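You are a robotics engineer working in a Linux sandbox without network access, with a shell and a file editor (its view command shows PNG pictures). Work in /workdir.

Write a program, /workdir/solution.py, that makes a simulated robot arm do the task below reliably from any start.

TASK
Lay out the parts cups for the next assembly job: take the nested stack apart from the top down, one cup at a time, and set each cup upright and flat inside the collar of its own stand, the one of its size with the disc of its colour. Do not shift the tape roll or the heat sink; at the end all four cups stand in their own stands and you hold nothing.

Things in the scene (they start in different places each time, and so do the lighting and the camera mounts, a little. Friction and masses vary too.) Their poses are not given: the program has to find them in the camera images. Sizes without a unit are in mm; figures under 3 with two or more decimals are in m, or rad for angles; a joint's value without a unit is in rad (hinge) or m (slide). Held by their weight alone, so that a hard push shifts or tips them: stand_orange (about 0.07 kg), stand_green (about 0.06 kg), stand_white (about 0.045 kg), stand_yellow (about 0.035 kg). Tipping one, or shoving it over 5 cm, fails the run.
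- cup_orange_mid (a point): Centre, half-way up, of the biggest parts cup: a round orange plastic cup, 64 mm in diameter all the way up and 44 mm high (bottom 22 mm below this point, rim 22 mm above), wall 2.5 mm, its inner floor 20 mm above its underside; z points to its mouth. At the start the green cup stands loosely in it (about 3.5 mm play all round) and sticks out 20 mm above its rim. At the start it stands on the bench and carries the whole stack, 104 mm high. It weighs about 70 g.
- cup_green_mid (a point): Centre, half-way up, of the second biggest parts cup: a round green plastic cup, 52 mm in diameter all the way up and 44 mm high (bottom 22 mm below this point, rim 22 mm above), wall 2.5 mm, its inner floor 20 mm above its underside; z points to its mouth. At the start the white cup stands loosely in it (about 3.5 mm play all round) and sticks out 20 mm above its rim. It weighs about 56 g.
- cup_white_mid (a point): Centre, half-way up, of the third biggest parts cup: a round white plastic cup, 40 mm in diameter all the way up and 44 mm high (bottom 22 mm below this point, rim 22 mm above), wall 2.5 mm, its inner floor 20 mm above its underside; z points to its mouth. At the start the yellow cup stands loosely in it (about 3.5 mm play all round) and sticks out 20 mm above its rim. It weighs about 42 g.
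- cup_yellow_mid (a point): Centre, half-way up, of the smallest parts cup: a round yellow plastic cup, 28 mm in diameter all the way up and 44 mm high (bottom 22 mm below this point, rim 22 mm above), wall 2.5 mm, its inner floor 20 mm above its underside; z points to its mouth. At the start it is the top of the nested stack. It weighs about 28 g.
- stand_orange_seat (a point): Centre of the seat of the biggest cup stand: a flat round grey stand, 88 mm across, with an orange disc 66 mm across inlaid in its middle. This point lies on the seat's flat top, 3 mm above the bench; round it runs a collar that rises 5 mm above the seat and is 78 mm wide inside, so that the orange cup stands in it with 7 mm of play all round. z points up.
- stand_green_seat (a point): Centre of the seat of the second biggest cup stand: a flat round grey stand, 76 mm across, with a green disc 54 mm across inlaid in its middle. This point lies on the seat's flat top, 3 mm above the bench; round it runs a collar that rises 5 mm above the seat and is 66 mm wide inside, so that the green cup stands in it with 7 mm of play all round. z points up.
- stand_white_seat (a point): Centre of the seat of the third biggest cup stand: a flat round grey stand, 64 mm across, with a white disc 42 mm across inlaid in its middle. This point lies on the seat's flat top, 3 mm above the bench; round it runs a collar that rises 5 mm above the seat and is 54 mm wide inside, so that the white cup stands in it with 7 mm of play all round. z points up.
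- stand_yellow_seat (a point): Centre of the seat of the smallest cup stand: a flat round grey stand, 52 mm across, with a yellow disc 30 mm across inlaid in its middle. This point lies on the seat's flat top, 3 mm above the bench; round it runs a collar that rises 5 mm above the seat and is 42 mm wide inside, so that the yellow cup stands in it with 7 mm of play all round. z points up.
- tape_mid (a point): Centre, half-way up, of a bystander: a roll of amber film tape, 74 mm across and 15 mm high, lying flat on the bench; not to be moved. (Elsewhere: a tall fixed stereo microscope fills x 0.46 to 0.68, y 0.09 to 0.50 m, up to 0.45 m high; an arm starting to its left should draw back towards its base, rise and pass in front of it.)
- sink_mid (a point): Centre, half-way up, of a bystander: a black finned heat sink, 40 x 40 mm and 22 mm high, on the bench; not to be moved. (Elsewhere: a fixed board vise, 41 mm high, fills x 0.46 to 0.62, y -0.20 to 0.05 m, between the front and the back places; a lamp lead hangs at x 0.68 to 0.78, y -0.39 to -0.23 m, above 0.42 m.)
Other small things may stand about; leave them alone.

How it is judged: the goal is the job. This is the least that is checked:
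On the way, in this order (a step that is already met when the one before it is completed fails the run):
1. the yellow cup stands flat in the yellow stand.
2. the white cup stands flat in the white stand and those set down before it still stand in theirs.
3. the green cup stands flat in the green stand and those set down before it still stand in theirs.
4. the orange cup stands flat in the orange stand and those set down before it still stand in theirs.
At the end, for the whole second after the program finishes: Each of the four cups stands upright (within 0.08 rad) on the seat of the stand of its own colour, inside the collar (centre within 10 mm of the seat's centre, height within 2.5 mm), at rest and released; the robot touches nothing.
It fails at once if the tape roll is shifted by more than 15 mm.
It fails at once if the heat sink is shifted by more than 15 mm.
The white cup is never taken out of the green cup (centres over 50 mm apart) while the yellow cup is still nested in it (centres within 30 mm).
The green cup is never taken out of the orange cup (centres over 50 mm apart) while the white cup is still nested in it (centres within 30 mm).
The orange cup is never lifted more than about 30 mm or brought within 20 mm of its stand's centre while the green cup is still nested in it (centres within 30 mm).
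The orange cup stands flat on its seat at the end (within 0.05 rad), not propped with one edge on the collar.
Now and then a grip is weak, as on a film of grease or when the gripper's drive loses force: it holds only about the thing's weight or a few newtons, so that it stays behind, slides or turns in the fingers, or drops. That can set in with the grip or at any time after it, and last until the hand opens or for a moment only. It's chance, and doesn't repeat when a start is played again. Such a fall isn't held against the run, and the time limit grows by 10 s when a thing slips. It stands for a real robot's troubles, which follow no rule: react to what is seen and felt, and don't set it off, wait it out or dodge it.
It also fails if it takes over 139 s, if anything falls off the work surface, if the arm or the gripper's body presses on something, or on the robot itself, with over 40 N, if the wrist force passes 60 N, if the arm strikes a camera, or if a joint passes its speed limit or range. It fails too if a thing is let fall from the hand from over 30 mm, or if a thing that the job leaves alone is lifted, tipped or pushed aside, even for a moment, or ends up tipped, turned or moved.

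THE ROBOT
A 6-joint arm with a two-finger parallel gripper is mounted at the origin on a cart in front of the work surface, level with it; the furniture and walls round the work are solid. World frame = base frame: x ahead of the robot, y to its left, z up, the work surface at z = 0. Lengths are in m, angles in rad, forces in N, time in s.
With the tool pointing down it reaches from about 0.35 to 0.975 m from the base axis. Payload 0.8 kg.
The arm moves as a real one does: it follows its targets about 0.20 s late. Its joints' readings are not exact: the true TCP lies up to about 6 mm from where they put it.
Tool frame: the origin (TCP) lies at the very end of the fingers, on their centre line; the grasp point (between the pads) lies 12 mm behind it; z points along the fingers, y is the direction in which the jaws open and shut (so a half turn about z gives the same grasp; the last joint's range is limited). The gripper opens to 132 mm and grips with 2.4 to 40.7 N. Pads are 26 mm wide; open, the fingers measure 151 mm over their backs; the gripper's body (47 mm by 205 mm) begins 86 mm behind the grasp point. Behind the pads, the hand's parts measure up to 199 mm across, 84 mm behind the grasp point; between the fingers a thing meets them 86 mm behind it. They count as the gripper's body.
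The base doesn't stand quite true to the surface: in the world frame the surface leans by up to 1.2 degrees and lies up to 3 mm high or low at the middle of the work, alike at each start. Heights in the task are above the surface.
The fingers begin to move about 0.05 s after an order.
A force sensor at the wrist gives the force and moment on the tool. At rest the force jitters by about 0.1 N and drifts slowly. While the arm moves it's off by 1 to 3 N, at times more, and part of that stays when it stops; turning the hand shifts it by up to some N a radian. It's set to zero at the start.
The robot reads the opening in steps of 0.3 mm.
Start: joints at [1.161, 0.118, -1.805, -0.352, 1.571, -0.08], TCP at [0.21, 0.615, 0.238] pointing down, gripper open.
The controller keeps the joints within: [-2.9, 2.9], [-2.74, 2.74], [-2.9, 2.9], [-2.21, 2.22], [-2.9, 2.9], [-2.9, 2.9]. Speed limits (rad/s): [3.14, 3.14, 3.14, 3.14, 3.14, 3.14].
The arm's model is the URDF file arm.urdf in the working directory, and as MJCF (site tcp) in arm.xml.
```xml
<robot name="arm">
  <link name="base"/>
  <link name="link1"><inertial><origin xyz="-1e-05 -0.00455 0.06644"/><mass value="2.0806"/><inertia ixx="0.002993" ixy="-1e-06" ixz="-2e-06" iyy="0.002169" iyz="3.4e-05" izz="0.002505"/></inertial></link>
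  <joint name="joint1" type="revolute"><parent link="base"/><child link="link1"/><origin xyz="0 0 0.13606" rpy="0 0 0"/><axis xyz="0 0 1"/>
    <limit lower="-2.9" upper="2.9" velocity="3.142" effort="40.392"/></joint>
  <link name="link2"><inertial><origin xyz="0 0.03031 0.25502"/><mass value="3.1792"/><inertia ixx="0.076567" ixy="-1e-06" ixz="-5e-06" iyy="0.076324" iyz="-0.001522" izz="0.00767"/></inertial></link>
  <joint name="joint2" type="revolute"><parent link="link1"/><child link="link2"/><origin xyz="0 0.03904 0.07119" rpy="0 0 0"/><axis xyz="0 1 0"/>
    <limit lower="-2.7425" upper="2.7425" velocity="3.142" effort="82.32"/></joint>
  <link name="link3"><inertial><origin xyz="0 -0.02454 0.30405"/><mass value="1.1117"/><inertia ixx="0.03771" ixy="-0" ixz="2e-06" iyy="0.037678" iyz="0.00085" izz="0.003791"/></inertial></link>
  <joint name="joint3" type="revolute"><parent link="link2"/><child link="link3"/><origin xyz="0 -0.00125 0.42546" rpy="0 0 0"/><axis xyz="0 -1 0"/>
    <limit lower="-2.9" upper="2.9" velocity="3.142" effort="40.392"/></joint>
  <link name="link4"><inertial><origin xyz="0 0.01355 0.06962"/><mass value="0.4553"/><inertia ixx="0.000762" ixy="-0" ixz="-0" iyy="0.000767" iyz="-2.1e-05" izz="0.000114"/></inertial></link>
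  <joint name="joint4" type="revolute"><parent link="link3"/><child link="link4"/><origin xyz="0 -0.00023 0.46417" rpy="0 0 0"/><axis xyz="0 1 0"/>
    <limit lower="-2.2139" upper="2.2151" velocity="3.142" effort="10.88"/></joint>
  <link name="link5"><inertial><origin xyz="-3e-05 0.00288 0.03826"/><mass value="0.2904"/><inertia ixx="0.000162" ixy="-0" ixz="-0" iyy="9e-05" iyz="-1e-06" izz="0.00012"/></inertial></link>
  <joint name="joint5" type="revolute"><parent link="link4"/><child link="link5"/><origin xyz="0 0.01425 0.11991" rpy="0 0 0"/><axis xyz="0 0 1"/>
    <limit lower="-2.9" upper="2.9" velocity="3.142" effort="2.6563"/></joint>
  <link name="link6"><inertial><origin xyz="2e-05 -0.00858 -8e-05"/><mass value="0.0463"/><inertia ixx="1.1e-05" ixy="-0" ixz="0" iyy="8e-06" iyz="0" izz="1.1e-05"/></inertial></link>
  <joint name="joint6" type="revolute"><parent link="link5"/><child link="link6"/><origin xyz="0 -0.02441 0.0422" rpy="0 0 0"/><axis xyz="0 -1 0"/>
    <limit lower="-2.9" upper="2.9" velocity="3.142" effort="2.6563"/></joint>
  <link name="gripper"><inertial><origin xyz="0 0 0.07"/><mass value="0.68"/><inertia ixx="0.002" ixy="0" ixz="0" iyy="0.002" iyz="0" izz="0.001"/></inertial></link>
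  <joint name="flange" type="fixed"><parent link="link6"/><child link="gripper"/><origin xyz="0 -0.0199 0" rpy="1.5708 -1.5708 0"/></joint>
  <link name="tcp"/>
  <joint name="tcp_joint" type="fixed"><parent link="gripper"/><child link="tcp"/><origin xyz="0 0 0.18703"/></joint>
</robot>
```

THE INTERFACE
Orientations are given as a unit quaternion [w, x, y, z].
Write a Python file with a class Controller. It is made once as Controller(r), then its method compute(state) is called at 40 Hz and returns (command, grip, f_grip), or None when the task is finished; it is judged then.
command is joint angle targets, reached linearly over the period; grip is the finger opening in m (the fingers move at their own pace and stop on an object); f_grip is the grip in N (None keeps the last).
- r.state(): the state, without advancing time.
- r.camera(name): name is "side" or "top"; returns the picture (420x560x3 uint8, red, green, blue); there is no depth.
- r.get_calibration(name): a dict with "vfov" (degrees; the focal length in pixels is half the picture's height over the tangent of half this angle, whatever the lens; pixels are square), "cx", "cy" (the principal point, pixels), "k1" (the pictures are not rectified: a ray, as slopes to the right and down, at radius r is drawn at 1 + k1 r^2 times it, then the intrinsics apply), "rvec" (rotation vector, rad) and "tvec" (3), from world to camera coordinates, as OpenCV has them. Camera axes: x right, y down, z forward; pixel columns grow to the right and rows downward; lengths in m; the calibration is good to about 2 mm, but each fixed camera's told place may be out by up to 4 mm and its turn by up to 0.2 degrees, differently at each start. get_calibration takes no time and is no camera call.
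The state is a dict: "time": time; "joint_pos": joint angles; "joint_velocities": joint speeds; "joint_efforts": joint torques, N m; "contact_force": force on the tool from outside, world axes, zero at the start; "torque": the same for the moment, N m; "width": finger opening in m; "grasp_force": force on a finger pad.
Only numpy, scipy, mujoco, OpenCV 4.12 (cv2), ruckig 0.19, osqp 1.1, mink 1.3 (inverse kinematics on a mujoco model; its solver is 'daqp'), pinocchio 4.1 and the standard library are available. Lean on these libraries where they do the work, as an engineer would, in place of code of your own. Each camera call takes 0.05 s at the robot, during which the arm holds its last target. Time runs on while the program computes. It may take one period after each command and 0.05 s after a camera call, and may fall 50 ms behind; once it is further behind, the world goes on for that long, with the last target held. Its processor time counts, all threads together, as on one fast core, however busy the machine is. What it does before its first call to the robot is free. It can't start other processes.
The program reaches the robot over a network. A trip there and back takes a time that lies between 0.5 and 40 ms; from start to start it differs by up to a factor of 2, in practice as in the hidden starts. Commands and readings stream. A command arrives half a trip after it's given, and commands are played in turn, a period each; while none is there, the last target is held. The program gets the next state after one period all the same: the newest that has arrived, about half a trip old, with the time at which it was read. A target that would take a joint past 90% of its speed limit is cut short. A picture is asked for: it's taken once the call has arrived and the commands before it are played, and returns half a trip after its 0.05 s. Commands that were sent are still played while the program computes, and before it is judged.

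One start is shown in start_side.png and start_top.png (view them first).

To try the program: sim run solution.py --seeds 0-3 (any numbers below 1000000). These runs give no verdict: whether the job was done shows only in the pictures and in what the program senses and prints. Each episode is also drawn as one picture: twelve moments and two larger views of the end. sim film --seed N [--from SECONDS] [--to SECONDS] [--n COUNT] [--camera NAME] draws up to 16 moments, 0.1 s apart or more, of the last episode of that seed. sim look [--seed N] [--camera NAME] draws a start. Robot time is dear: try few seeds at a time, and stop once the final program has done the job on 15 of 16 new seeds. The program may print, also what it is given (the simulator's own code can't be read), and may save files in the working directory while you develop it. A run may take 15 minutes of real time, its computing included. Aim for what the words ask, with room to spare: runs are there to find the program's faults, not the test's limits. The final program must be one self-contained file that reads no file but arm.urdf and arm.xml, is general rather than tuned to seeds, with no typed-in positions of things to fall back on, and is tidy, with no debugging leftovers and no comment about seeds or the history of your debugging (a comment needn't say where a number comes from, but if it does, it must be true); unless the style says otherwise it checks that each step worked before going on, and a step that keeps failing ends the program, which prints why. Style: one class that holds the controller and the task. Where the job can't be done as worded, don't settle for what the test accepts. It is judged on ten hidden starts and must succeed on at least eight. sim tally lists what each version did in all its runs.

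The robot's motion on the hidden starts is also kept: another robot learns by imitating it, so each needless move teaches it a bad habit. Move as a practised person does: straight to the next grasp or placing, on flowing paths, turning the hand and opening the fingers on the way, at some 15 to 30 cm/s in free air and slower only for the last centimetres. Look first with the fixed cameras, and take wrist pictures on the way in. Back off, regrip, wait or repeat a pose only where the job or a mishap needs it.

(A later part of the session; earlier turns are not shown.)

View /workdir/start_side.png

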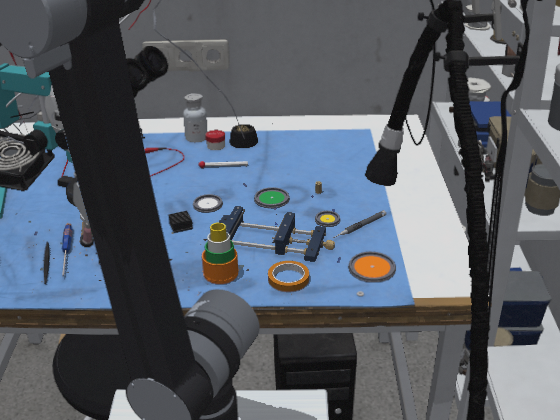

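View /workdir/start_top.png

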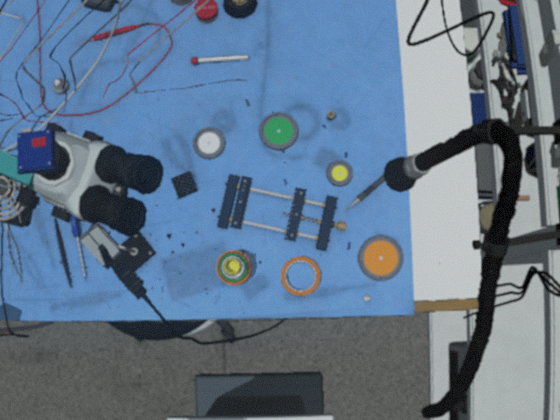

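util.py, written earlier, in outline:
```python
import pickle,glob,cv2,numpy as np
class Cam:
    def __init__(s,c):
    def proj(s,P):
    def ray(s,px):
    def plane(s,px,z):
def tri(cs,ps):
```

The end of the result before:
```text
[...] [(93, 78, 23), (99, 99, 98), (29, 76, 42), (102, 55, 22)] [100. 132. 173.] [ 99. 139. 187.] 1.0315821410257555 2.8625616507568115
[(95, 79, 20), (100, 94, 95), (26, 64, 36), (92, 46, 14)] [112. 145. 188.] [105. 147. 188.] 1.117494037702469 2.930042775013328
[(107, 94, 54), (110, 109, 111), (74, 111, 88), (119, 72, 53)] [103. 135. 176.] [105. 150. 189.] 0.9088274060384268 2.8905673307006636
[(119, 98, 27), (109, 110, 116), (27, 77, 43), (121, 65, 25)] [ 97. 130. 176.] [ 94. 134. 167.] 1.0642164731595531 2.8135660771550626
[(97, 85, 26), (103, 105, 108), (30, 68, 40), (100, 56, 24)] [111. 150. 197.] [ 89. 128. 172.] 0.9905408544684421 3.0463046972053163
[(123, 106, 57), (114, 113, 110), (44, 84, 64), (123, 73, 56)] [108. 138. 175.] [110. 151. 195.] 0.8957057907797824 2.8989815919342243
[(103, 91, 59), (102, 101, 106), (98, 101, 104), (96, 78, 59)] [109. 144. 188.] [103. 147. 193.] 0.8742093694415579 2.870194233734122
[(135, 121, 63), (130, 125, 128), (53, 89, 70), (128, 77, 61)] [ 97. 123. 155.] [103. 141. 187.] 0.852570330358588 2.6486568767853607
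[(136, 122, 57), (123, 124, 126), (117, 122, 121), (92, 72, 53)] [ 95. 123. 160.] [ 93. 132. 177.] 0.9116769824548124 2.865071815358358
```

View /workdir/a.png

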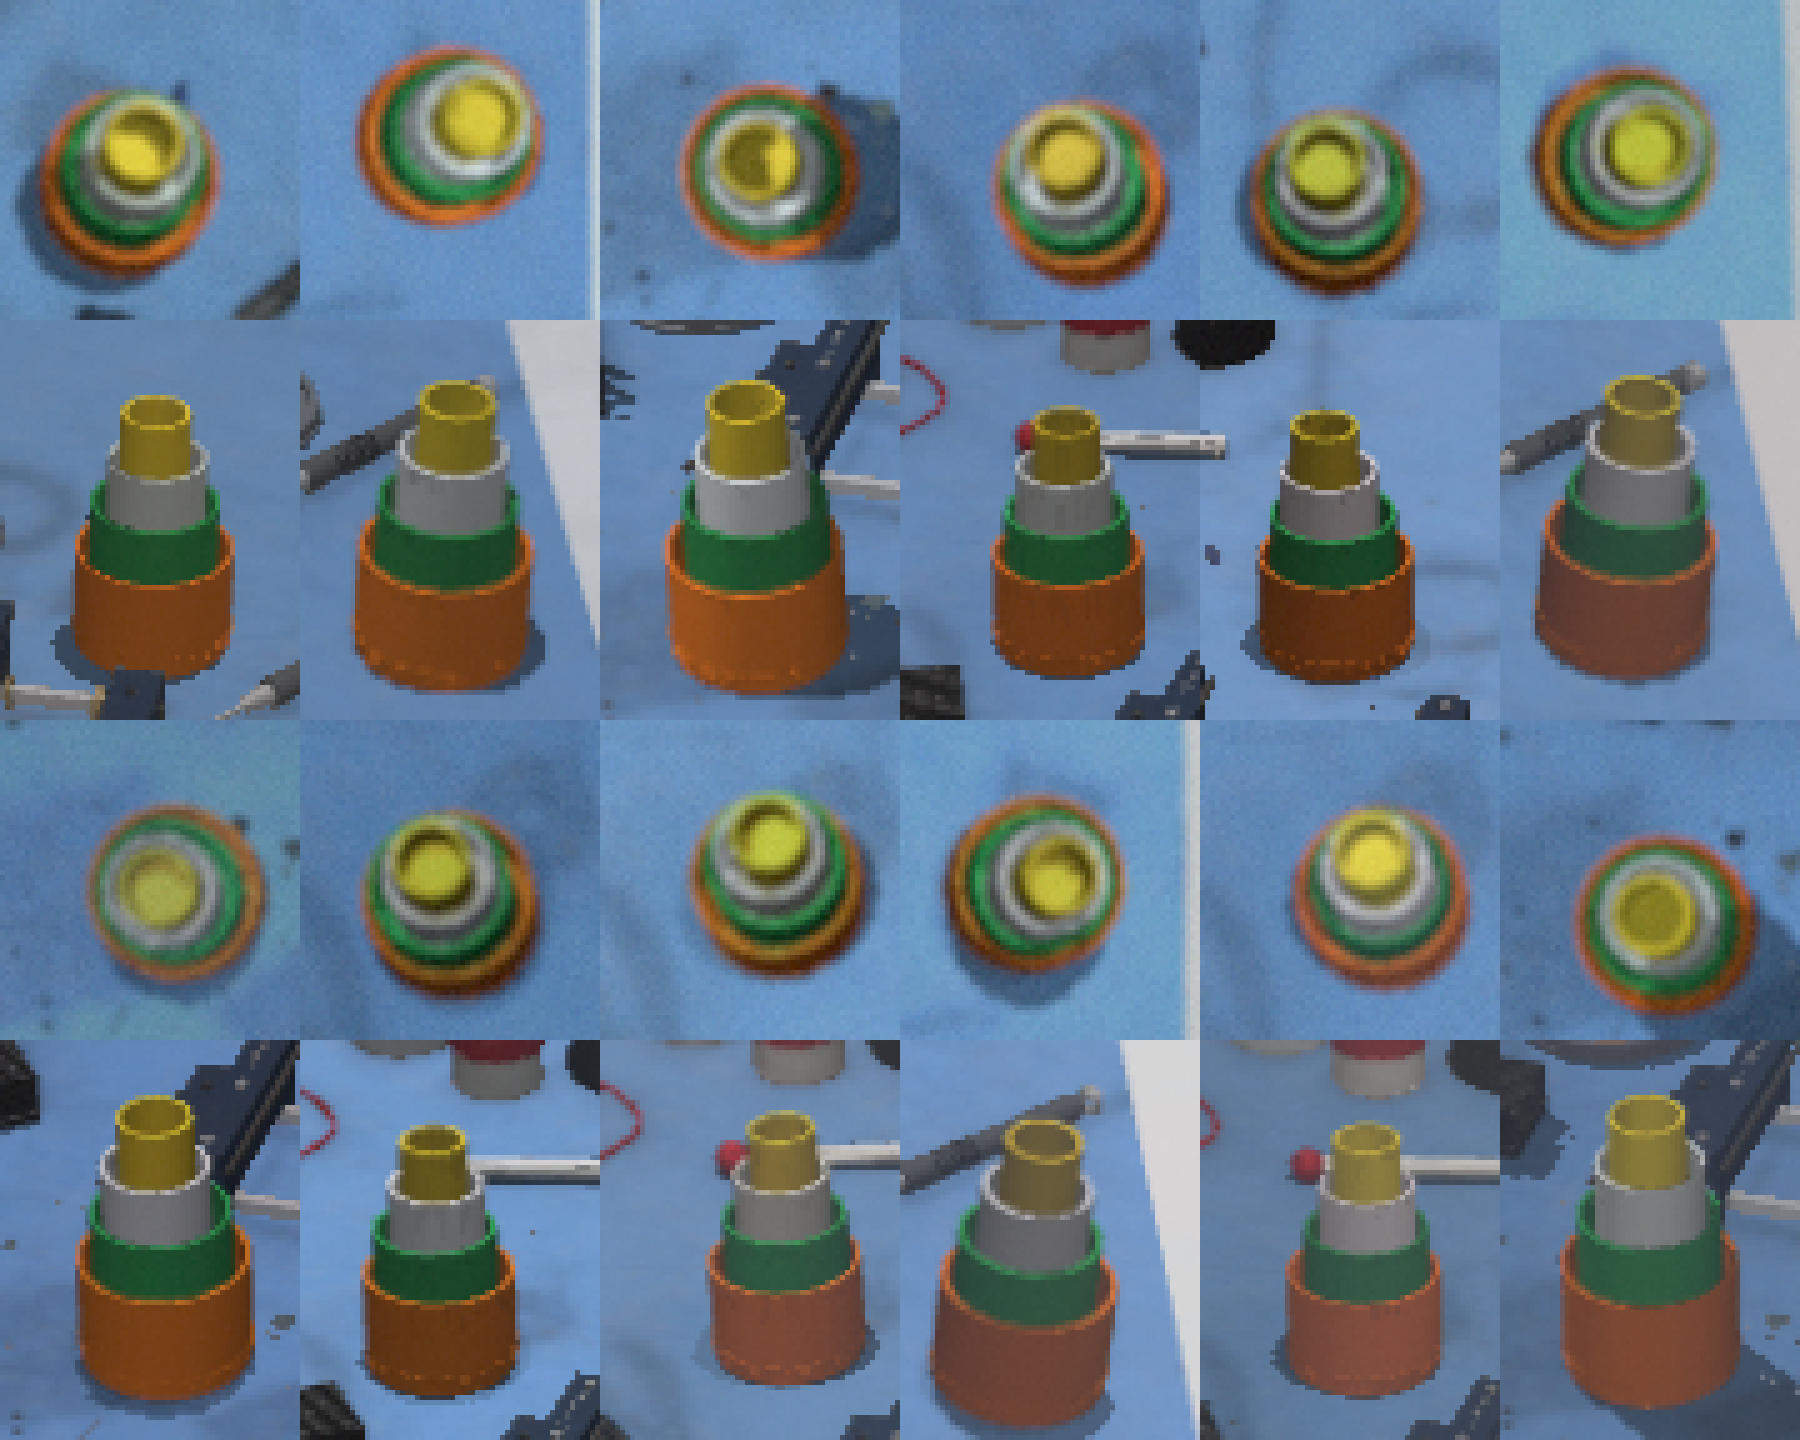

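```bash
cd /workdir; cat > solution.py <<'E'
"""Take a nested stack of four cups apart and stand each cup in the stand of its colour.

All geometry is in the bench frame: the base frame, turned so that the bench top is z = 0.
A hand pose is [x, y, z, yaw, lean]: the TCP, the heading of the jaw axis, and a turn about
that axis (0 = fingers straight down).  A cup pose is (centre of its underside, unit axis).
"""
import itertools
from types import SimpleNamespace

import cv2
import mink
import mujoco
import numpy as np
import ruckig
from scipy.interpolate import BSpline
from scipy.ndimage import gaussian_filter1d
from scipy.optimize import least_squares
from scipy.spatial.transform import Rotation

DT = 0.025
UP = np.array([0.0, 0.0, 1.0])

# The job: cup radii, from the top of the stack down.
RADIUS = {"yellow": 0.014, "white": 0.020, "green": 0.026, "orange": 0.032}
HUES = {"yellow": (42, 75), "green": (105, 170), "orange": (0, 39)}
HEIGHT = 0.044
NEST_STEP = 0.020
SEAT_Z, COLLAR_Z, STAND_RIM = 0.003, 0.008, 0.012
WORK_AREA = np.array([[0.34, -0.36], [0.84, 0.18]])

# The robot and its cell.
HOME = np.array([1.161, 0.118, -1.805, -0.352, 1.571, -0.08])
FORWARD = np.array([-0.2, 0.3, -1.9, -0.63, 1.571, -1.2])   # IK seed over the work area
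BENCH_PLANE = (-0.0212, 0.005, 0.0089)      # z = a x + b y + c in the base frame, by touch
PLATE = (0.021, 0.1005, 0.182)              # hand's white top: half sizes, height over the TCP
PAD_DEPTH = 0.012
AROUND_MICROSCOPE = [[0.27, 0.33, 0.245], [0.35, 0.0, 0.19]]

# Fixed furniture to keep away from: (wanted distance, MJCF geom attributes).
FURNITURE = [
    (0.002, 'type="plane" size="2 2 1"'),
    # microscope: body, eyepieces, and the holder at its foot
    (0.025, 'type="box" pos=".57 .345 .225" size=".11 .155 .225"'),
    (0.022, 'type="capsule" fromto=".560 .122 .365 .578 .175 .33" size=".026"'),
    (0.022, 'type="capsule" fromto=".502 .147 .365 .520 .200 .33" size=".026"'),
    (0.015, 'type="box" pos=".44 .235 .06" size=".06 .07 .06"'),
    # vise: four jaws, two rods and the screw
    (0.007, 'type="box" pos=".561 .026 .011" size=".052 .010 .011" euler="0 0 -.22"'),
    (0.007, 'type="box" pos=".558 .002 .021" size=".050 .010 .021" euler="0 0 -.22"'),
    (0.007, 'type="box" pos=".533 -.099 .021" size=".050 .010 .021" euler="0 0 -.22"'),
    (0.007, 'type="box" pos=".516 -.156 .012" size=".052 .010 .012" euler="0 0 -.22"'),
    (0.004, 'type="capsule" fromto=".587 -.010 .012 .551 -.155 .012" size=".004"'),
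    (0.004, 'type="capsule" fromto=".524 .005 .012 .488 -.140 .012" size=".004"'),
    (0.004, 'type="capsule" fromto=".535 -.080 .012 .510 -.183 .012" size=".008"'),
    # scriber lying beside the vise
    (0.004, 'type="capsule" fromto=".545 -.205 .005 .600 -.280 .005" size=".005"'),
    # fume nozzle and its hose, lamp lead, shelves
    (0.020, 'type="capsule" fromto=".586 -.284 .125 .587 -.288 .14" size=".031"'),
    (0.020, 'type="capsule" fromto=".587 -.288 .14 .594 -.325 .31" size=".019"'),
    (0.020, 'type="capsule" fromto=".594 -.325 .31 .600 -.370 .43" size=".022"'),
    (0.020, 'type="capsule" fromto=".590 -.385 .45 .440 -.367 .40" size=".028"'),
    (0.020, 'type="capsule" fromto=".440 -.367 .40 .190 -.375 .13" size=".020"'),
    (0.020, 'type="box" pos=".73 -.31 .62" size=".05 .08 .2"'),
    (0.020, 'type="box" pos=".70 -.62 .40" size=".40 .2 .4"'),
]

# Outline of the arm and hand, keyed by the line of arm.xml that it follows.
ARM_GEOMS = {
    'range="-2.7425 2.7425" armature="0.396"/>':
        '<geom class="arm" type="capsule" fromto="0 .035 .05 0 .035 .425" size=".05"/>',
    'range="-2.9 2.9" armature="0.128"/>':
        '<geom class="arm" type="capsule" fromto="0 -.022 0 0 -.022 .44" size=".028"/>'
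        '<geom class="arm" type="cylinder" fromto="0 .024 .464 0 -.075 .464" size=".032"/>',
    'range="-2.2139 2.2151" armature="0.0216"/>':
        '<geom class="arm" type="capsule" fromto="0 .014 .04 0 .014 .14" size=".023"/>',
    '<site name="tcp" pos="0 0 0.18703"/>':
        '<geom class="arm" type="cylinder" fromto="0 0 -.09 0 0 0" size=".026"/>'
        '<geom class="arm" type="box" pos="0 0 .046" size=".0235 .1025 .043"/>'
        + "".join(f'<geom class="arm" name="tip{s}" type="box" pos="0 {s} .177" size=".013 .005 .01"/>'
                  f'<geom class="arm" name="shank{s}" type="box" pos="0 {s} .128" size=".013 .011 .039"/>'
                  for s in (-1, 1))
        + '<geom class="arm" name="held" type="cylinder" pos="0 0 1" euler=".1 .2 .3" size=".032 .022"/>',
}

# Motion.
CRUISE, CARRY, NEAR, CREEP = 0.28, 0.24, 0.05, 0.008     # m/s
HOVER = 0.035               # height of a cup over its seat when it is looked at
FRICTION_LEAD = 0.004       # the joints' friction draws the hand this far inwards as it starts up
GRIP_FORCE = 14.0
TOUCH_FORCE, BUMP_FORCE = 2.5, 12.0
MAX_TRIES = 5


def ramp(x, lo, hi):
    return np.clip((x - lo) / (hi - lo), 0.0, 1.0)


def smoothstep(u):
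    return u * u * (3 - 2 * u)


def unit(v):
    return v / (np.linalg.norm(v, axis=-1, keepdims=True) + 1e-12)


def hand_rotation(pose):
    """Tool axes of a hand pose."""
    down = np.array([[0.0, 1, 0], [1, 0, 0], [0, 0, -1]])
    return Rotation.from_euler("ZX", pose[3:]).as_matrix() @ down


def raised(pose, dz):
    return pose + np.array([0, 0, dz, 0, 0])


def search(score, start, span, first=7, rounds=4):
    """Maximise a vectorised score on ever finer grids; returns the best point and its score."""
    best, span, n = np.array(start, float), np.array(span, float), first
    for _ in range(rounds):
        grid = best + span * np.array(list(itertools.product(np.linspace(-1, 1, n), repeat=len(span))))
        values = score(grid)
        best = grid[values.argmax()]
        span, n = span * 1.6 / (n - 1), min(n, 5)
    return best, values.max()


class Controller:
    def __init__(self, r):
        self.r = r
        self.tilt = Rotation.align_vectors([UP], [unit(np.array([-BENCH_PLANE[0], -BENCH_PLANE[1], 1]))])[0]
        self.origin = np.array([0, 0, -BENCH_PLANE[2]])
        self.build_model()
        self.cameras = {name: self.read_calibration(name) for name in ("top", "side")}
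        self.state = r.state()
        self.zero = self.state["joint_pos"] - HOME      # the readings' error, known at the start pose
        self.q = HOME.copy()
        position, rotation = self.forward(self.q)
        self.pose = np.r_[position, np.arctan2(rotation[1, 1], rotation[0, 1]), 0.0]
        self.grip = self.state["width"]
        self.cups, self.seats, self.clutter = {}, {}, []
        self.held = None
        self.done = []
        self.aligned = False
        self.script = self.run()

    def compute(self, state):
        self.state = state
        try:
            next(self.script)
        except StopIteration:
            return None
        except RuntimeError as error:
            print(f"Giving up at {state['time']:.1f} s: {error}")
            return None
        return self.q + self.zero, self.grip, GRIP_FORCE

    def say(self, text):
        print(f"{self.state['time']:5.1f} s  {text}")

    # ------------------------------------------------------------------ the task

    def run(self):
        self.find_everything()
        tries = dict.fromkeys(RADIUS, 0)
        while len(self.done) < len(RADIUS):
            name = next(n for n in RADIUS if n not in self.done)
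            tries[name] += 1
            if tries[name] > MAX_TRIES:
                raise RuntimeError(f"the {name} cup is not in its stand after {MAX_TRIES} tries")
            trouble = yield from self.transfer(name)
            if trouble:
                self.say(f"{name} cup: {trouble}")
                yield from self.recover(name)
            else:
                self.say(f"{name} cup is in its stand")
                self.done.append(name)
        yield from self.rise(0.06)
        yield from self.settle()
        self.say("all four cups are in their stands")

    def transfer(self, name):
        """Move one cup to its stand.  Returns None, or what went wrong."""
        grasp, place = self.plan_grasp(name)
        trouble = yield from self.pick(name, grasp)
        if not trouble:
            trouble = yield from self.carry(name, place)
        if not trouble:
            trouble = yield from self.set_down(name)
        return trouble

    def pick(self, name, grasp):
        width = 2 * RADIUS[name]
        above = raised(grasp, self.rise_to_clear(name, grasp))
        opening = self.opening(name)
        if self.aligned:
            trouble = yield from self.follow(np.vstack([self.plan_path(above, opening), grasp]),
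                                             CRUISE, opening=opening)
        else:
            above = raised(above, 0.01)
            trouble = yield from self.follow(self.plan_path(above, opening), CRUISE,
                                             arrive=2 * NEAR, opening=opening + 0.01)
            grasp = grasp + np.r_[self.align_hand(), 0, 0]
            trouble = trouble or (yield from self.follow(self.drop_line(grasp), 2 * NEAR))
        if trouble:
            return trouble
        yield from self.settle()
        while self.grip > width - 0.004:
            self.grip -= 0.1 * DT
            yield
        self.grip = 0.0
        widths = [np.inf] * 3
        while len(widths) < 40 and (np.ptp(widths[-3:]) > 0.0004 or len(widths) < 8):
            yield
            widths.append(self.state["width"])
        if abs(widths[-1] - width) > 0.003:
            return f"the fingers closed to {1000 * widths[-1]:.0f} mm, not on the cup"
        position, rotation = self.hand()
        bottom, axis = self.cups[name]
        centred = np.array([1, 0, 1])       # the jaws centre the cup between them
        self.held = SimpleNamespace(name=name, bottom=rotation.T @ (bottom - position) * centred,
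                                    axis=unit(rotation.T @ axis * centred))
        return None

    def carry(self, name, place):
        hover = raised(self.pose_to_stand(place), HOVER)
        lift = self.lift_to_clear(name)
        lead = np.r_[FRICTION_LEAD * unit(self.pose[:2]), 0.002, 0, 0]
        path = self.plan_path(hover, self.state["width"], lift=lift, lead=lead)
        return (yield from self.follow(path, CARRY, arrive=1.5 * NEAR))

    def set_down(self, name):
        """From just above the stand: look at the cup, lower it until it touches, and let go."""
        for last_try in (False, False, True):
            self.look_at_held()
            target = self.pose_to_stand(self.pose)
            early = yield from self.lower(target)
            if self.dropped():
                return "it slipped out of the fingers over its stand"
            if early < 0.003 or last_try:
                break
            self.say(f"{name} cup touched {1000 * early:.0f} mm early, looking again")
            trouble = yield from self.follow([self.pose, raised(target, HOVER)], 2 * NEAR)
            if trouble:
                return trouble
        self.cups[name] = (self.held_pose(*self.hand())[0], UP)
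        yield from self.release()
        if not self.is_seated(name, self.snap("side")):
            return "it does not look seated"
        return None

    def lower(self, target):
        """Go down until the cup touches; returns how far above the target that happened."""
        forces = []
        line = self.timed(self.drop_line(raised(target, 0.001)), 2 * NEAR, 2 * NEAR, 1.5 * CREEP)
        creep = (raised(target, -d) for d in np.arange(-0.001, 0.004, CREEP * DT))
        for pose in itertools.chain(line, creep, [raised(target, -0.004)] * 12):
            yield from self.command(pose)
            height = self.hand()[0][2] - target[2]
            force = self.state["contact_force"][2]
            if height > 0.012 or len(forces) < 4:
                forces.append(force)
            if self.dropped() or force - np.median(forces[-12:]) > TOUCH_FORCE:
                break
        yield from self.command(np.r_[self.pose[:2], target[2] + height, self.pose[3:]])
        return height

    def release(self):
        """Open just clear of the cup."""
        self.held = None
        start = self.state["width"]
        self.grip = min(start + 0.018, 0.13)
        for _ in range(30):
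            yield
            if self.state["width"] > self.grip - 0.004:
                break

    def recover(self, name):
        raise RuntimeError("lost")

    def dropped(self):
        return self.held is not None and self.state["width"] < 2 * RADIUS[self.held.name] - 0.005

    # ------------------------------------------------------------------ planning

    def opening(self, name):
        return 2 * RADIUS[name] + 0.022

    def host(self, name):
        """The cup in which this one stands, if any."""
        bottom = self.cups[name][0]
        for other in list(RADIUS)[list(RADIUS).index(name) + 1:]:
            offset = bottom - self.cups[other][0]
            if np.hypot(*offset[:2]) < RADIUS[other] and 0.01 < offset[2] < HEIGHT:
                return other
        return None

    def rise_to_clear(self, name, pose):
        """How far the open hand must be above a pose to be free of the cup."""
        bottom, axis = self.cups[name]
        top = max(bottom[2], bottom[2] + HEIGHT * axis[2]) + RADIUS[name] * np.hypot(*axis[:2])
        return max(top + 0.016 + 0.013 * abs(np.sin(pose[4])) - pose[2], 0.0)

    def lift_to_clear(self, name):
        """How far a cup must go straight up before it may move sideways."""
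        return HEIGHT - NEST_STEP + 0.012 if self.host(name) else 0.025

    def held_pose(self, position, rotation):
        return position + rotation @ self.held.bottom, rotation @ self.held.axis

    def pose_to_stand(self, pose):
        """The hand pose with this yaw that stands the held cup upright on its seat."""
        pose = pose.copy()
        pose[4] = self.upright_lean(self.held.axis)
        pose[:3] = self.seats[self.held.name] - hand_rotation(pose) @ self.held.bottom
        return pose

    @staticmethod
    def upright_lean(axis):
        """The lean that points a direction, given in the tool frame, straight up."""
        return np.arctan2(axis[0], -axis[2])

    def plan_grasp(self, name):
        """Choose hand poses for taking a cup and for setting it down that keep clear of things."""
        bottom, axis = self.cups[name]
        depth = 0.015 if self.host(name) else 0.018
        options = []
        for lean in (0.0, 0.12, -0.12, 0.24, -0.24):
            tcp = bottom + (HEIGHT - depth + 0.013 * abs(lean)) * UP
            offset = np.array([0, 0, tcp[2] - bottom[2]])
            room_g, grasp = self.best_yaw(name, tcp, lean, self.pose[3], self.lift_to_clear(name) + 0.02)
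            room_p, place = self.best_yaw(name, self.seats[name] + offset, lean, grasp[3], HOVER + 0.02)
            options.append((min(room_g, room_p), grasp, place))
            if options[-1][0] >= 0:
                break
        room, grasp, place = max(options, key=lambda option: option[0])
        if room < -0.02:
            raise RuntimeError(f"there is no room for the hand round the {name} cup")
        return grasp, place

    def best_yaw(self, name, tcp, lean, yaw_before, rise):
        """The clear yaw nearest to the last one and to the side camera's line of sight.

        With the jaws along that line, every way a cup can slip in them shows in the picture.
        """
        sight = tcp - self.cameras["side"].centre
        sight = np.arctan2(sight[1], sight[0])
        azimuth = np.arctan2(tcp[1], tcp[0])
        yaws = np.r_[yaw_before, sight + np.arange(-2.0, 1.5, 0.2)]
        yaws = yaws[(yaws > azimuth - 2.1) & (yaws < azimuth + 1.1)]
        best = (-np.inf, None)
        for yaw in sorted(yaws, key=lambda y: (y - sight) ** 2 + 0.5 * abs(y - yaw_before)):
            pose = np.r_[tcp, yaw, lean]
            room = self.room([pose, raised(pose, rise)], self.opening(name), ignore=name).min()
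            if room > best[0] + 0.001 or room >= 0:
                best = (room, pose)
            if room >= 0:
                break
        return best

    def plan_path(self, goal, width, lift=None, lead=0.0):
        """A low, smooth arch: straight up out of the present place, then over to the goal."""
        start = self.pose
        entering = start[1] > WORK_AREA[1, 1] + 0.1
        if lift is None:
            near = [n for n in RADIUS if np.linalg.norm(self.cups[n][0][:2] - start[:2]) < 0.05]
            lift = max([self.rise_to_clear(n, start) for n in near], default=0.0)
        free = raised(start + lead, lift)
        before = AROUND_MICROSCOPE[-1] if entering else free[:3]
        span = goal[:2] - before[:2]
        if np.linalg.norm(span) < 0.02:
            return np.array([start, free, goal] if free[2] < goal[2] else [start, goal])
        across = unit(np.array([-span[1], span[0]]))
        shapes = itertools.product(np.arange(0, 0.121, 0.015), (0, -0.03, 0.03, -0.06, 0.06, -0.1, 0.1))
        best = (-np.inf, None)
        for extra, bow in sorted(shapes, key=lambda s: s[0] + 0.6 * abs(s[1]))[:36]:
            floor = min(free[2], goal[2]) + 0.025 + extra
            z_out, z_in = max(free[2] + 0.02, floor), max(goal[2] + 0.025, floor)
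            head = AROUND_MICROSCOPE if entering else [[*free[:2], z_out]]
            middle = [*(before[:2] + span / 2 + bow * across), (head[-1][2] + z_in) / 2]
            arch = self.spline([free[:3], *head, middle, [*goal[:2], z_in], goal[:3]], free[3:], goal[3:])
            room = self.room(arch[np.linspace(0, len(arch) - 1, 19).astype(int)], width)
            spare = room[1:-1].min() - min(0.010, room[0] - 0.002, room[-1] - 0.002)
            if spare > best[0]:
                best = (spare, arch)
            if spare >= 0:
                break
        if best[0] < -0.015:
            raise RuntimeError("there is no clear path for the hand")
        return np.vstack([start, start + lead, best[1]])

    @staticmethod
    def spline(points, turn_from, turn_to):
        """Poses along a B-spline, turning the hand in step with the distance covered."""
        n = len(points)
        knots = np.r_[0, 0, np.linspace(0, 1, n - 1), 1, 1]
        xyz = BSpline(knots, np.array(points, float), 2)(np.linspace(0, 1, 120))
        covered = np.r_[0, np.cumsum(np.linalg.norm(np.diff(xyz[:, :2], axis=0), axis=1))]
        return np.c_[xyz, turn_from + np.outer(smoothstep(covered / covered[-1]), turn_to - turn_from)]

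    def drop_line(self, goal):
        """Straight down to the goal, making up any sideways difference early."""
        u = np.linspace(0, 1, 20)
        line = self.pose + np.outer(1 - (1 - ramp(u, 0, 0.6)) ** 2, goal - self.pose)
        line[:, 2] = self.pose[2] + u * (goal[2] - self.pose[2])
        return line

    # ------------------------------------------------------------------ motion

    def command(self, pose):
        self.pose = np.array(pose)
        q = self.inverse(pose, self.q, steps=3)[0]
        self.q = self.q + (q - self.q) / max(1.0, np.abs(q - self.q).max() / (2.0 * DT))
        yield

    @staticmethod
    def timed(path, speed, leave, arrive):
        """Poses along a path, one per period: slow near both ends and in tight bends."""
        path = np.array(path)
        weights = np.array([1, 1, 1, 0.18, 0.25])
        s = np.r_[0, np.cumsum(np.linalg.norm(np.diff(path * weights, axis=0), axis=1) + 1e-9)]
        fine = np.linspace(0, s[-1], max(int(s[-1] / 0.001), 5))
        points = np.column_stack([np.interp(fine, s, column) for column in path.T])
        limit = np.minimum(speed, np.minimum(leave + 2.5 * fine, arrive + 2.5 * (s[-1] - fine)))
        smooth = gaussian_filter1d(np.gradient(points[:, :3], fine, axis=0), 8, axis=0, mode="nearest")
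        bend = np.linalg.norm(np.gradient(smooth, fine, axis=0), axis=1)
        limit = np.minimum(limit, np.sqrt(0.9 / (bend + 1e-6)))
        pace = gaussian_filter1d(1 / limit, 4, mode="nearest")
        clock = np.r_[0, np.cumsum(np.diff(fine) * pace[1:])]
        request, profile = ruckig.InputParameter(1), ruckig.Trajectory(1)
        request.target_position = [clock[-1]]
        request.max_velocity, request.max_acceleration, request.max_jerk = [1.0], [10.0], [200.0]
        ruckig.Ruckig(1).calculate(request, profile)
        ticks = [profile.at_time(min(t, profile.duration))[0][0]
                 for t in np.arange(DT, profile.duration + DT, DT)]
        return np.column_stack([np.interp(ticks, clock, column) for column in points.T])

    def follow(self, path, speed, arrive=0.6 * NEAR, opening=None):
        """Run along a path, setting the fingers on the way.  Returns None, or why it stopped."""
        poses = self.timed(path, speed, NEAR, arrive)
        resting = self.state["contact_force"].copy()
        grip, start = self.grip, self.pose
        for i, pose in enumerate(poses):
            if opening is not None:
                away = np.linalg.norm(pose[:3] - start[:3]) > 0.035 or i > len(poses) / 2
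                self.grip += np.clip(opening - self.grip, -0.08 * DT, 0.08 * DT) * away
            yield from self.command(pose)
            if self.dropped():
                for ahead in np.cumsum(np.linspace(1, 0, 8)).astype(int):
                    yield from self.command(poses[min(i + ahead, len(poses) - 1)])
                return "it slipped out of the fingers"
            if np.linalg.norm(self.state["contact_force"] - resting) > BUMP_FORCE:
                yield from self.command(poses[max(i - 14, 0)])
                return "the hand bumped into something"
        return None

    def rise(self, distance):
        return (yield from self.follow([self.pose, raised(self.pose, distance)], CARRY, arrive=2 * NEAR))

    def settle(self, tolerance=0.0015):
        """Let the arm catch up with its target."""
        for _ in range(32):
            if np.linalg.norm(self.hand()[0] - self.pose[:3]) < tolerance:
                break
            yield

    # ------------------------------------------------------------------ kinematics and clearance

    def build_model(self):
        """The arm in the bench frame, with its outline and the things to keep away from."""
        with open("arm.xml") as file:
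            xml = file.read()
        for line, geoms in ARM_GEOMS.items():
            xml = xml.replace(line, line + geoms)
        things = [f"{kind}_{name}" for kind in ("cup", "stand") for name in RADIUS]
        things += [f"clutter_{i}" for i in range(10)]
        scene = "".join(f"<geom {attributes}/>" for _, attributes in FURNITURE)
        scene += "".join(f'<body name="{thing}" mocap="true" pos="0 0 -1">'
                         f'<geom name="{thing}" type="cylinder" size=".06 .06"/></body>' for thing in things)
        defaults = ('<option><flag midphase="disable"/></option><default>'
                    '<geom contype="0" conaffinity="1" margin=".04" group="1"/><default class="arm">'
                    '<geom contype="1" conaffinity="0" margin="0" group="0"/></default></default>')
        self.model = mujoco.MjModel.from_xml_string(xml.replace("<worldbody>", defaults + "<worldbody>" + scene))
        base = self.model.body("link1")
        base.pos = self.tilt.apply(base.pos) + self.origin
        base.quat = np.roll(self.tilt.as_quat(), 1)
        self.data = mujoco.MjData(self.model)
        self.wanted = np.zeros(self.model.ngeom)
        self.wanted[:len(FURNITURE)] = [distance for distance, _ in FURNITURE]
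        for thing in things:
            self.wanted[self.model.geom(thing).id] = 0.010 if thing.startswith("clutter") else 0.003
        self.ik = mink.Configuration(self.model)
        self.task = mink.FrameTask("tcp", "site", position_cost=1.0, orientation_cost=0.3)
        self.limits = [mink.ConfigurationLimit(self.model, min_distance_from_limits=0.05),
                       mink.VelocityLimit(self.model, {f"joint{i}": 0.6 for i in range(1, 7)})]

    def forward(self, q):
        self.data.qpos[:] = q
        mujoco.mj_kinematics(self.model, self.data)
        return self.data.site_xpos[0].copy(), self.data.site_xmat[0].reshape(3, 3).copy()

    def hand(self):
        """Where the hand is now."""
        return self.forward(self.state["joint_pos"] - self.zero)

    def inverse(self, pose, q, steps=12, tolerance=1e-4):
        """Joint angles for a hand pose, and whether they reach it."""
        rotation = mink.SO3.from_matrix(hand_rotation(pose))
        self.task.set_target(mink.SE3.from_rotation_and_translation(rotation, np.array(pose[:3])))
        self.ik.update(q)
        for _ in range(steps):
            step = mink.solve_ik(self.ik, [self.task], 1.0, "daqp", damping=1e-8, limits=self.limits)
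            self.ik.integrate_inplace(step, 1.0)
            if np.abs(step).max() ** 2 < tolerance:
                break
        return self.ik.q, np.linalg.norm(self.task.compute_error(self.ik)) < 0.01

    def put_cylinder(self, thing, bottom, axis, radius, height):
        mocap = self.model.body(thing).mocapid[0]
        self.data.mocap_pos[mocap] = bottom + axis * height / 2
        mujoco.mju_quatZ2Vec(self.data.mocap_quat[mocap], axis)
        self.model.geom(thing).size[:2] = radius, height / 2

    def arrange_model(self, width, ignore=None):
        """Bring the model's things, fingers and held cup up to date."""
        for name, radius in RADIUS.items():
            bottom, axis = self.cups[name]
            if name == ignore or (self.held and name == self.held.name):
                bottom = 10 * UP
            self.put_cylinder(f"cup_{name}", bottom, axis, radius, HEIGHT)
            self.put_cylinder(f"stand_{name}", self.seats[name] - SEAT_Z * UP, UP, radius + STAND_RIM, COLLAR_Z)
        for i, (bottom, radius, height) in enumerate(self.clutter[:10]):
            self.put_cylinder(f"clutter_{i}", bottom, UP, radius, height)
        for side, part in itertools.product((-1, 1), ("tip", "shank")):
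            geom = self.model.geom(f"{part}{side}")
            geom.pos[1] = side * (width / 2 + geom.size[1])
        geom = self.model.geom("held")
        if self.held:
            geom.pos = self.model.site("tcp").pos + self.held.bottom + self.held.axis * HEIGHT / 2
            geom.size[:2] = RADIUS[self.held.name], HEIGHT / 2
            mujoco.mju_quatZ2Vec(geom.quat, self.held.axis)
        else:
            geom.pos, geom.size[:2] = [0, 0, 0.04], 0.01

    def room(self, poses, width, ignore=None):
        """For each of a run of hand poses, the distance to spare between the robot and all else."""
        self.arrange_model(width, ignore)
        q = self.q if np.linalg.norm(poses[0][:2] - self.pose[:2]) < 0.02 else FORWARD
        spare = []
        for pose in poses:
            q, reached = self.inverse(pose, q, tolerance=4e-3)
            self.forward(q)
            mujoco.mj_collision(self.model, self.data)
            contact = self.data.contact
            gaps = contact.dist - self.wanted[contact.geom1] - self.wanted[contact.geom2]
            spare.append(gaps.min(initial=0.015) if reached else -1.0)
        return np.array(spare)

    # ------------------------------------------------------------------ cameras

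    def read_calibration(self, name):
        told = self.r.get_calibration(name)
        rotation = Rotation.from_rotvec(told["rvec"])
        return SimpleNamespace(
            focal=210 / np.tan(np.radians(told["vfov"]) / 2), k1=told["k1"],
            principal=np.array([told["cx"], told["cy"]]),
            rotation=(rotation * self.tilt.inv()).as_matrix(),
            centre=self.tilt.apply(-rotation.inv().apply(told["tvec"])) + self.origin)

    @staticmethod
    def project(camera, points):
        local = (points - camera.centre) @ camera.rotation.T
        slope = local[..., :2] / local[..., 2:]
        radial = 1 + camera.k1 * (slope[..., :1] ** 2 + slope[..., 1:] ** 2)
        return slope * radial * camera.focal + camera.principal

    def snap(self, name):
        """A picture, with how much each pixel looks like each colour, and the hand's pose in it."""
        before = self.r.state()
        image = self.r.camera(name)
        self.state = self.r.state()
        share = ramp(self.state["time"] - 0.05, before["time"], self.state["time"] + 1e-6)
        q = before["joint_pos"] + share * (self.state["joint_pos"] - before["joint_pos"]) - self.zero
        hue, saturation, value = cv2.split(cv2.cvtColor(image.astype(np.float32) / 255, cv2.COLOR_RGB2HSV))
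        vivid = ramp(saturation, 0.12, 0.33)
        turned = np.where(hue > 330, hue - 360, hue)
        maps = {colour: vivid * ramp(turned, lo - 4, lo + 2) * ramp(turned, hi + 4, hi - 2) * ramp(value, 0.08, 0.14)
                for colour, (lo, hi) in HUES.items()}
        maps["white"] = ramp(saturation, 0.30, 0.12) * ramp(value, 0.20, 0.30)
        maps["mat"] = vivid * (hue > 180) * (hue < 240)
        maps["solid"] = 1 - maps["mat"]
        maps["bright"] = value
        return SimpleNamespace(camera=self.cameras[name], image=image, maps=maps, q=q)

    @staticmethod
    def sample(image, pixels):
        flat = pixels.reshape(-1, pixels.shape[-2], 2).astype(np.float32)
        values = cv2.remap(image, flat, None, cv2.INTER_LINEAR)
        return values.reshape(pixels.shape[:-1] + image.shape[2:])

    def edge_score(self, view, colour, pixels, normals):
        """Mean step from the colour inside to something else outside, along each outline."""
        image = view.maps[colour]
        return sum(weight * (self.sample(image, pixels - reach * normals)
                             - self.sample(image, pixels + reach * normals))
                   for reach, weight in ((0.8, 0.6), (2.0, 0.4))).mean(-1)

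    def cylinder_score(self, view, colour, bottom, axis, radius, height, ends=(0, 1)):
        """How well each cylinder's silhouette fits a picture; `ends` picks its bottom and top arcs."""
        bottom = np.atleast_2d(bottom)
        axis = np.broadcast_to(axis, bottom.shape)
        sight = unit(bottom + axis * height / 2 - view.camera.centre)
        side = unit(np.cross(sight, axis))
        far = np.cross(axis, side) * np.where((sight * axis).sum(-1, keepdims=True) < 0, 1, -1)
        bottom, axis, side, far = (v[:, None] for v in (bottom, axis, side, far))
        angle = np.linspace(0.13, np.pi - 0.13, 12)[:, None]
        spokes = [np.cos(angle) * side + (2 * end - 1) * np.sin(angle) * far for end in ends]
        points = [bottom + end * height * axis + radius * spoke for end, spoke in zip(ends, spokes)]
        tangents = [np.cross(axis, spoke) for spoke in spokes]
        slant = np.linalg.norm(np.cross(sight[0], axis[0, 0]))
        rungs = int(np.clip(round(8 * slant * height / max(radius, 0.02) / 2), 0, 8))
        for sign in (-1, 1):
            points.append(bottom + sign * radius * side + ((np.arange(rungs) + 0.5) / max(rungs, 1))[:, None] * height * axis)
            tangents.append(np.repeat(axis, rungs, axis=1))
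        points, tangents = np.concatenate(points, 1), np.concatenate(tangents, 1)
        pixels = self.project(view.camera, points)
        normals = unit(self.project(view.camera, points + 1e-4 * tangents) - pixels)[..., ::-1] * [1, -1]
        middle = self.project(view.camera, bottom + axis * height / 2)
        normals *= np.sign(((pixels - middle) * normals).sum(-1, keepdims=True))
        return self.edge_score(view, colour, pixels, normals)

    def bench_grid(self, z, step=0.002):
        x, y = (np.arange(lo, hi, step) for lo, hi in WORK_AREA.T)
        return np.stack([*np.meshgrid(x, y, indexing="ij"), np.full((len(x), len(y)), z)], -1)

    def ring_mean(self, view, colour, z, inner, outer):
        """For every place on the bench, the share of a colour in a ring round it at height z."""
        flat = self.sample(view.maps[colour], self.project(view.camera, self.bench_grid(z)))
        reach = np.arange(-int(outer / 0.002), int(outer / 0.002) + 1) * 0.002
        distance = np.hypot(*np.meshgrid(reach, reach))
        kernel = ((distance >= inner) & (distance <= outer)).astype(np.float32)
        return cv2.filter2D(flat, -1, kernel / kernel.sum())

    def peak(self, score, z, what, least):
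        index = np.unravel_index(score.argmax(), score.shape)
        if score[index] < least:
            raise RuntimeError(f"cannot find {what}")
        return self.bench_grid(z)[index]

    def fit_upright(self, views, colour, guess, radius, height, span, ends=(0, 1)):
        """Refine where an upright cylinder stands, at the height of the guess."""
        def score(xy):
            bottom = np.c_[xy, np.full(len(xy), guess[2])]
            return np.mean([self.cylinder_score(v, colour, bottom, UP, radius, height, ends) for v in views], 0)
        xy, quality = search(score, guess[:2], [span, span], first=int(span / 0.0015) + 3)
        return np.r_[xy, guess[2]], quality

    def fit_stand(self, view, name, guess, span):
        foot, quality = self.fit_upright([view], "solid", guess * [1, 1, 0], RADIUS[name] + STAND_RIM, COLLAR_Z, span)
        return foot + SEAT_Z * UP, quality

    def find_everything(self):
        """The first look: stands, stack and bystanders, and the side camera tied to the top one."""
        top, side = self.snap("top"), self.snap("side")
        self.first_views = [top, side]
        for name, radius in RADIUS.items():
            score = (self.ring_mean(top, name, SEAT_Z, 0.004, radius - 0.002)
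                     * self.ring_mean(top, "solid", COLLAR_Z, radius + 0.003, radius + 0.009)
                     * self.ring_mean(top, "mat", SEAT_Z, radius + 0.015, radius + 0.021))
            guess = self.peak(score, SEAT_Z, f"the {name} stand", 0.35)
            self.seats[name] = self.fit_stand(top, name, guess, 0.004)[0]
        self.align_side_camera(side)
        levels = {name: NEST_STEP * i for i, name in enumerate(reversed(RADIUS))}
        score = (self.ring_mean(top, "yellow", levels["yellow"] + HEIGHT, 0.0, 0.012)
                 * self.ring_mean(top, "green", levels["green"] + HEIGHT, 0.021, 0.027)
                 * self.ring_mean(top, "orange", HEIGHT, 0.027, 0.033))
        guess = self.peak(score, 0.0, "the stack of cups", 0.02)
        for name, level in levels.items():
            hidden = 0.0 if level == 0 else HEIGHT - NEST_STEP - 0.002
            found, quality = self.fit_upright([top, side], name, np.r_[guess[:2], level + hidden],
                                              RADIUS[name], HEIGHT - hidden, 0.006 if level == 0 else 0.003)
            guess = np.r_[found[:2], level]
            self.cups[name] = (guess, UP)
        self.find_clutter(top)

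    def align_side_camera(self, side):
        """Correct the side camera's pose so that it sees the stands where the top camera does."""
        camera = side.camera
        fits = [self.fit_stand(side, name, seat, 0.027) for name, seat in self.seats.items()]
        seen = self.project(camera, np.array([seat for seat, _ in fits]))
        weights = ramp(np.array([quality for _, quality in fits]), 0.3, 0.6)[:, None] / 0.3
        seats = np.array(list(self.seats.values()))
        told = SimpleNamespace(**vars(camera))

        def misfit(x):
            camera.rotation = Rotation.from_rotvec(0.003 * x[:3]).as_matrix() @ told.rotation
            camera.centre = told.centre + 0.004 * x[3:]
            return np.r_[((self.project(camera, seats) - seen) * weights).ravel(), x]
        misfit(least_squares(misfit, np.zeros(6), loss="soft_l1", f_scale=2.0).x)

    def find_clutter(self, top):
        """Whatever else lies on the mat, as cylinders to keep away from."""
        grid = self.bench_grid(0.01)
        pixels = self.project(top.camera, grid)
        bright = self.sample(top.maps["bright"], pixels)
        mask = ((self.sample(top.maps["mat"], pixels) < 0.5) | (bright < 0.35 * np.median(bright))).astype(np.uint8)
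        mask = cv2.morphologyEx(mask, cv2.MORPH_OPEN, np.ones((3, 3), np.uint8))
        known = np.array([*self.seats.values(), self.cups["orange"][0]])
        count, labels, stats, _ = cv2.connectedComponentsWithStats(mask)
        for label in range(1, count):
            if stats[label, cv2.CC_STAT_AREA] < 16 or stats[label, 2:4].max() > 45:
                continue
            centre, radius = cv2.minEnclosingCircle((1000 * grid[labels == label][:, :2]).astype(np.float32))
            bottom, radius = np.r_[centre, 0] / 1000, radius / 1000
            ray, hit = unit(bottom - top.camera.centre), np.zeros(1, np.int32)
            mujoco.mj_kinematics(self.model, self.data)
            mujoco.mj_ray(self.model, self.data, top.camera.centre, ray, np.array([0, 1, 0, 0, 0, 0], np.uint8), 1, -1, hit)
            if hit[0] == 0 and np.linalg.norm(known - bottom, axis=1).min() > 0.04:
                # The broad things are the tape and the heat sink; a slender one may be tall.
                self.clutter.append((bottom, radius, 0.023 if radius > 0.024 else min(4 * radius, 0.075)))

    def find_hand(self, view):
        """How far from where the joints put it the top camera sees the hand, and how clearly."""
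        position, rotation = self.forward(view.q)
        half_x, half_y, height = PLATE
        outward = np.sign(rotation[:2, 1] @ position[:2])       # the forearm hides the other half
        edges = [([s * half_x, outward * y, -height], [s, 0, 0]) for s in (-1, 1) for y in np.linspace(0.055, 0.092, 6)]
        edges += [([x, outward * half_y, -height], [0, outward, 0]) for x in np.linspace(-0.014, 0.014, 10)]
        points, directions = (np.array(part) @ rotation.T for part in zip(*edges))
        points += position
        normals = unit(self.project(view.camera, points + 1e-3 * directions) - self.project(view.camera, points))

        def score(xy):
            pixels = self.project(view.camera, points + np.c_[xy, np.zeros(len(xy))][:, None])
            inside, outside = (self.sample(view.maps["bright"], pixels + s * normals) for s in (-1.0, 1.0))
            return ((inside - outside) / (inside + outside + 0.1)).mean(-1)
        xy, quality = search(score, [0, 0], [0.014, 0.014], first=21)
        return np.r_[xy, 0], quality

    def align_hand(self):
        """Shift all that the cameras have seen into the arm's own frame; returns the shift."""
        offset, quality = self.find_hand(self.snap("top"))
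        self.aligned = True
        if quality < 0.12:
            self.say("the hand is not clear in the top picture; keeping the told calibration")
            return np.zeros(3)
        for camera in self.cameras.values():
            camera.centre = camera.centre - offset
        self.seats = {name: seat - offset for name, seat in self.seats.items()}
        self.cups = {name: (bottom - offset, axis) for name, (bottom, axis) in self.cups.items()}
        self.clutter = [(bottom - offset, *size) for bottom, *size in self.clutter]
        return -offset

    def look_at_held(self):
        """Measure how the cup sits in the fingers: shifted across them, slid, or turned."""
        view = self.snap("side")
        position, rotation = self.forward(view.q)
        held = self.held
        across = np.cross([0, 1, 0], held.axis)

        def cup(x):
            axis = np.cos(x[:, 2:]) * held.axis + np.sin(x[:, 2:]) * across
            return held.bottom + x[:, :1] * across + x[:, 1:2] * held.axis, axis

        def score(x):
            bottom, axis = cup(x)
            fit = self.cylinder_score(view, held.name, position + bottom @ rotation.T, axis @ rotation.T,
                                      RADIUS[held.name], 0.028, ends=(0,))
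            return fit - np.abs(x) @ [3.0, 5.0, 0.4]
        x, quality = search(score, [0, -0.004, 0], [0.010, 0.010, 0.25], first=9)
        if quality > 0.3:
            x[2] *= abs(x[2]) > 0.1         # a smaller turn is within the noise, and rights itself
            held.bottom, held.axis = (v[0] for v in cup(x[None]))
        return x, quality

    def is_seated(self, name, view):
        """Whether the side picture shows the cup upright inside its collar."""
        above_collar = 0.016
        found, quality = self.fit_upright([view], name, self.seats[name] + above_collar * UP, RADIUS[name],
                                          HEIGHT - above_collar, 0.010, ends=(1,))
        return quality > 0.25 and abs(found[1] - self.seats[name][1]) < 0.0075
E
cat > off.py <<'E'
from util import *
import importlib,time,solution as S
class R:
    def __init__(s,d):s.d=d;s.t=0
    def state(s):return dict(s.d['state'],time=s.t)
    def camera(s,n):s.t+=.08;return s.d[n][0]
    def get_calibration(s,n):return s.d['c'+n]
def circ(c,cam,im,b,a,r,h,col,k,o):
    u=S.unit(np.cross(a,[.3,.5,.1]));v=np.cross(a,u);t=np.linspace(0,6.283,40)[:,None]
    for e in(0,h):
        p=(c.project(cam,b+a*e+r*(np.cos(t)*u+np.sin(t)*v))-o+.5)*k-.5;cv2.polylines(im,[(p*16).astype(np.int32)],False,col,1,cv2.LINE_AA,4)
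if __name__=='__main__':
  out=[]
  for d in D:
    c=S.Controller(R(d));t=time.process_time();c.find_everything();t=time.process_time()-t
    top,side=c.first_views
    print('%.2f'%t,[(1e3*(c.fit_stand(side,n,s,.005)[0]-s))[:2].round(1).tolist() for n,s in c.seats.items()],[round(float(c.fit_stand(side,n,s,.005)[1]),2) for n,s in c.seats.items()],[(1e3*(c.cups[n][0]-c.cups['orange'][0]))[:2].round(1).tolist() for n in list(S.RADIUS)[:3]])
    print('   ',[(b[:2].round(3).tolist(),round(r,3),round(h,3)) for b,r,h in c.clutter])
    ims=[]
    for v,o,sz in((top,(140,60),(290,270)),(side,(140,140),(290,190))):
        im=cv2.resize(v.image[o[1]:o[1]+sz[1],o[0]:o[0]+sz[0],::-1],None,fx=2,fy=2,interpolation=cv2.INTER_CUBIC)
        for n,r in S.RADIUS.items():
            circ(c,v.camera,im,c.seats[n]+.005*S.UP,S.UP,r+.012,0,(0,0,255),2,o);circ(c,v.camera,im,c.cups[n][0]+.044*S.UP,S.UP,r,0,(255,0,255),2,o)
        for b,r,h in c.clutter:circ(c,v.camera,im,b,S.UP,r,h,(0,255,255),2,o)
        ims.append(im)
    out.append(np.vstack(ims))
  cv2.imwrite('a.png',np.vstack([np.hstack(out[:3]),np.hstack(out[3:6])]));cv2.imwrite('b.png',np.vstack([np.hstack(out[6:9]),np.hstack(out[9:12])]))
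E
python off.py
```

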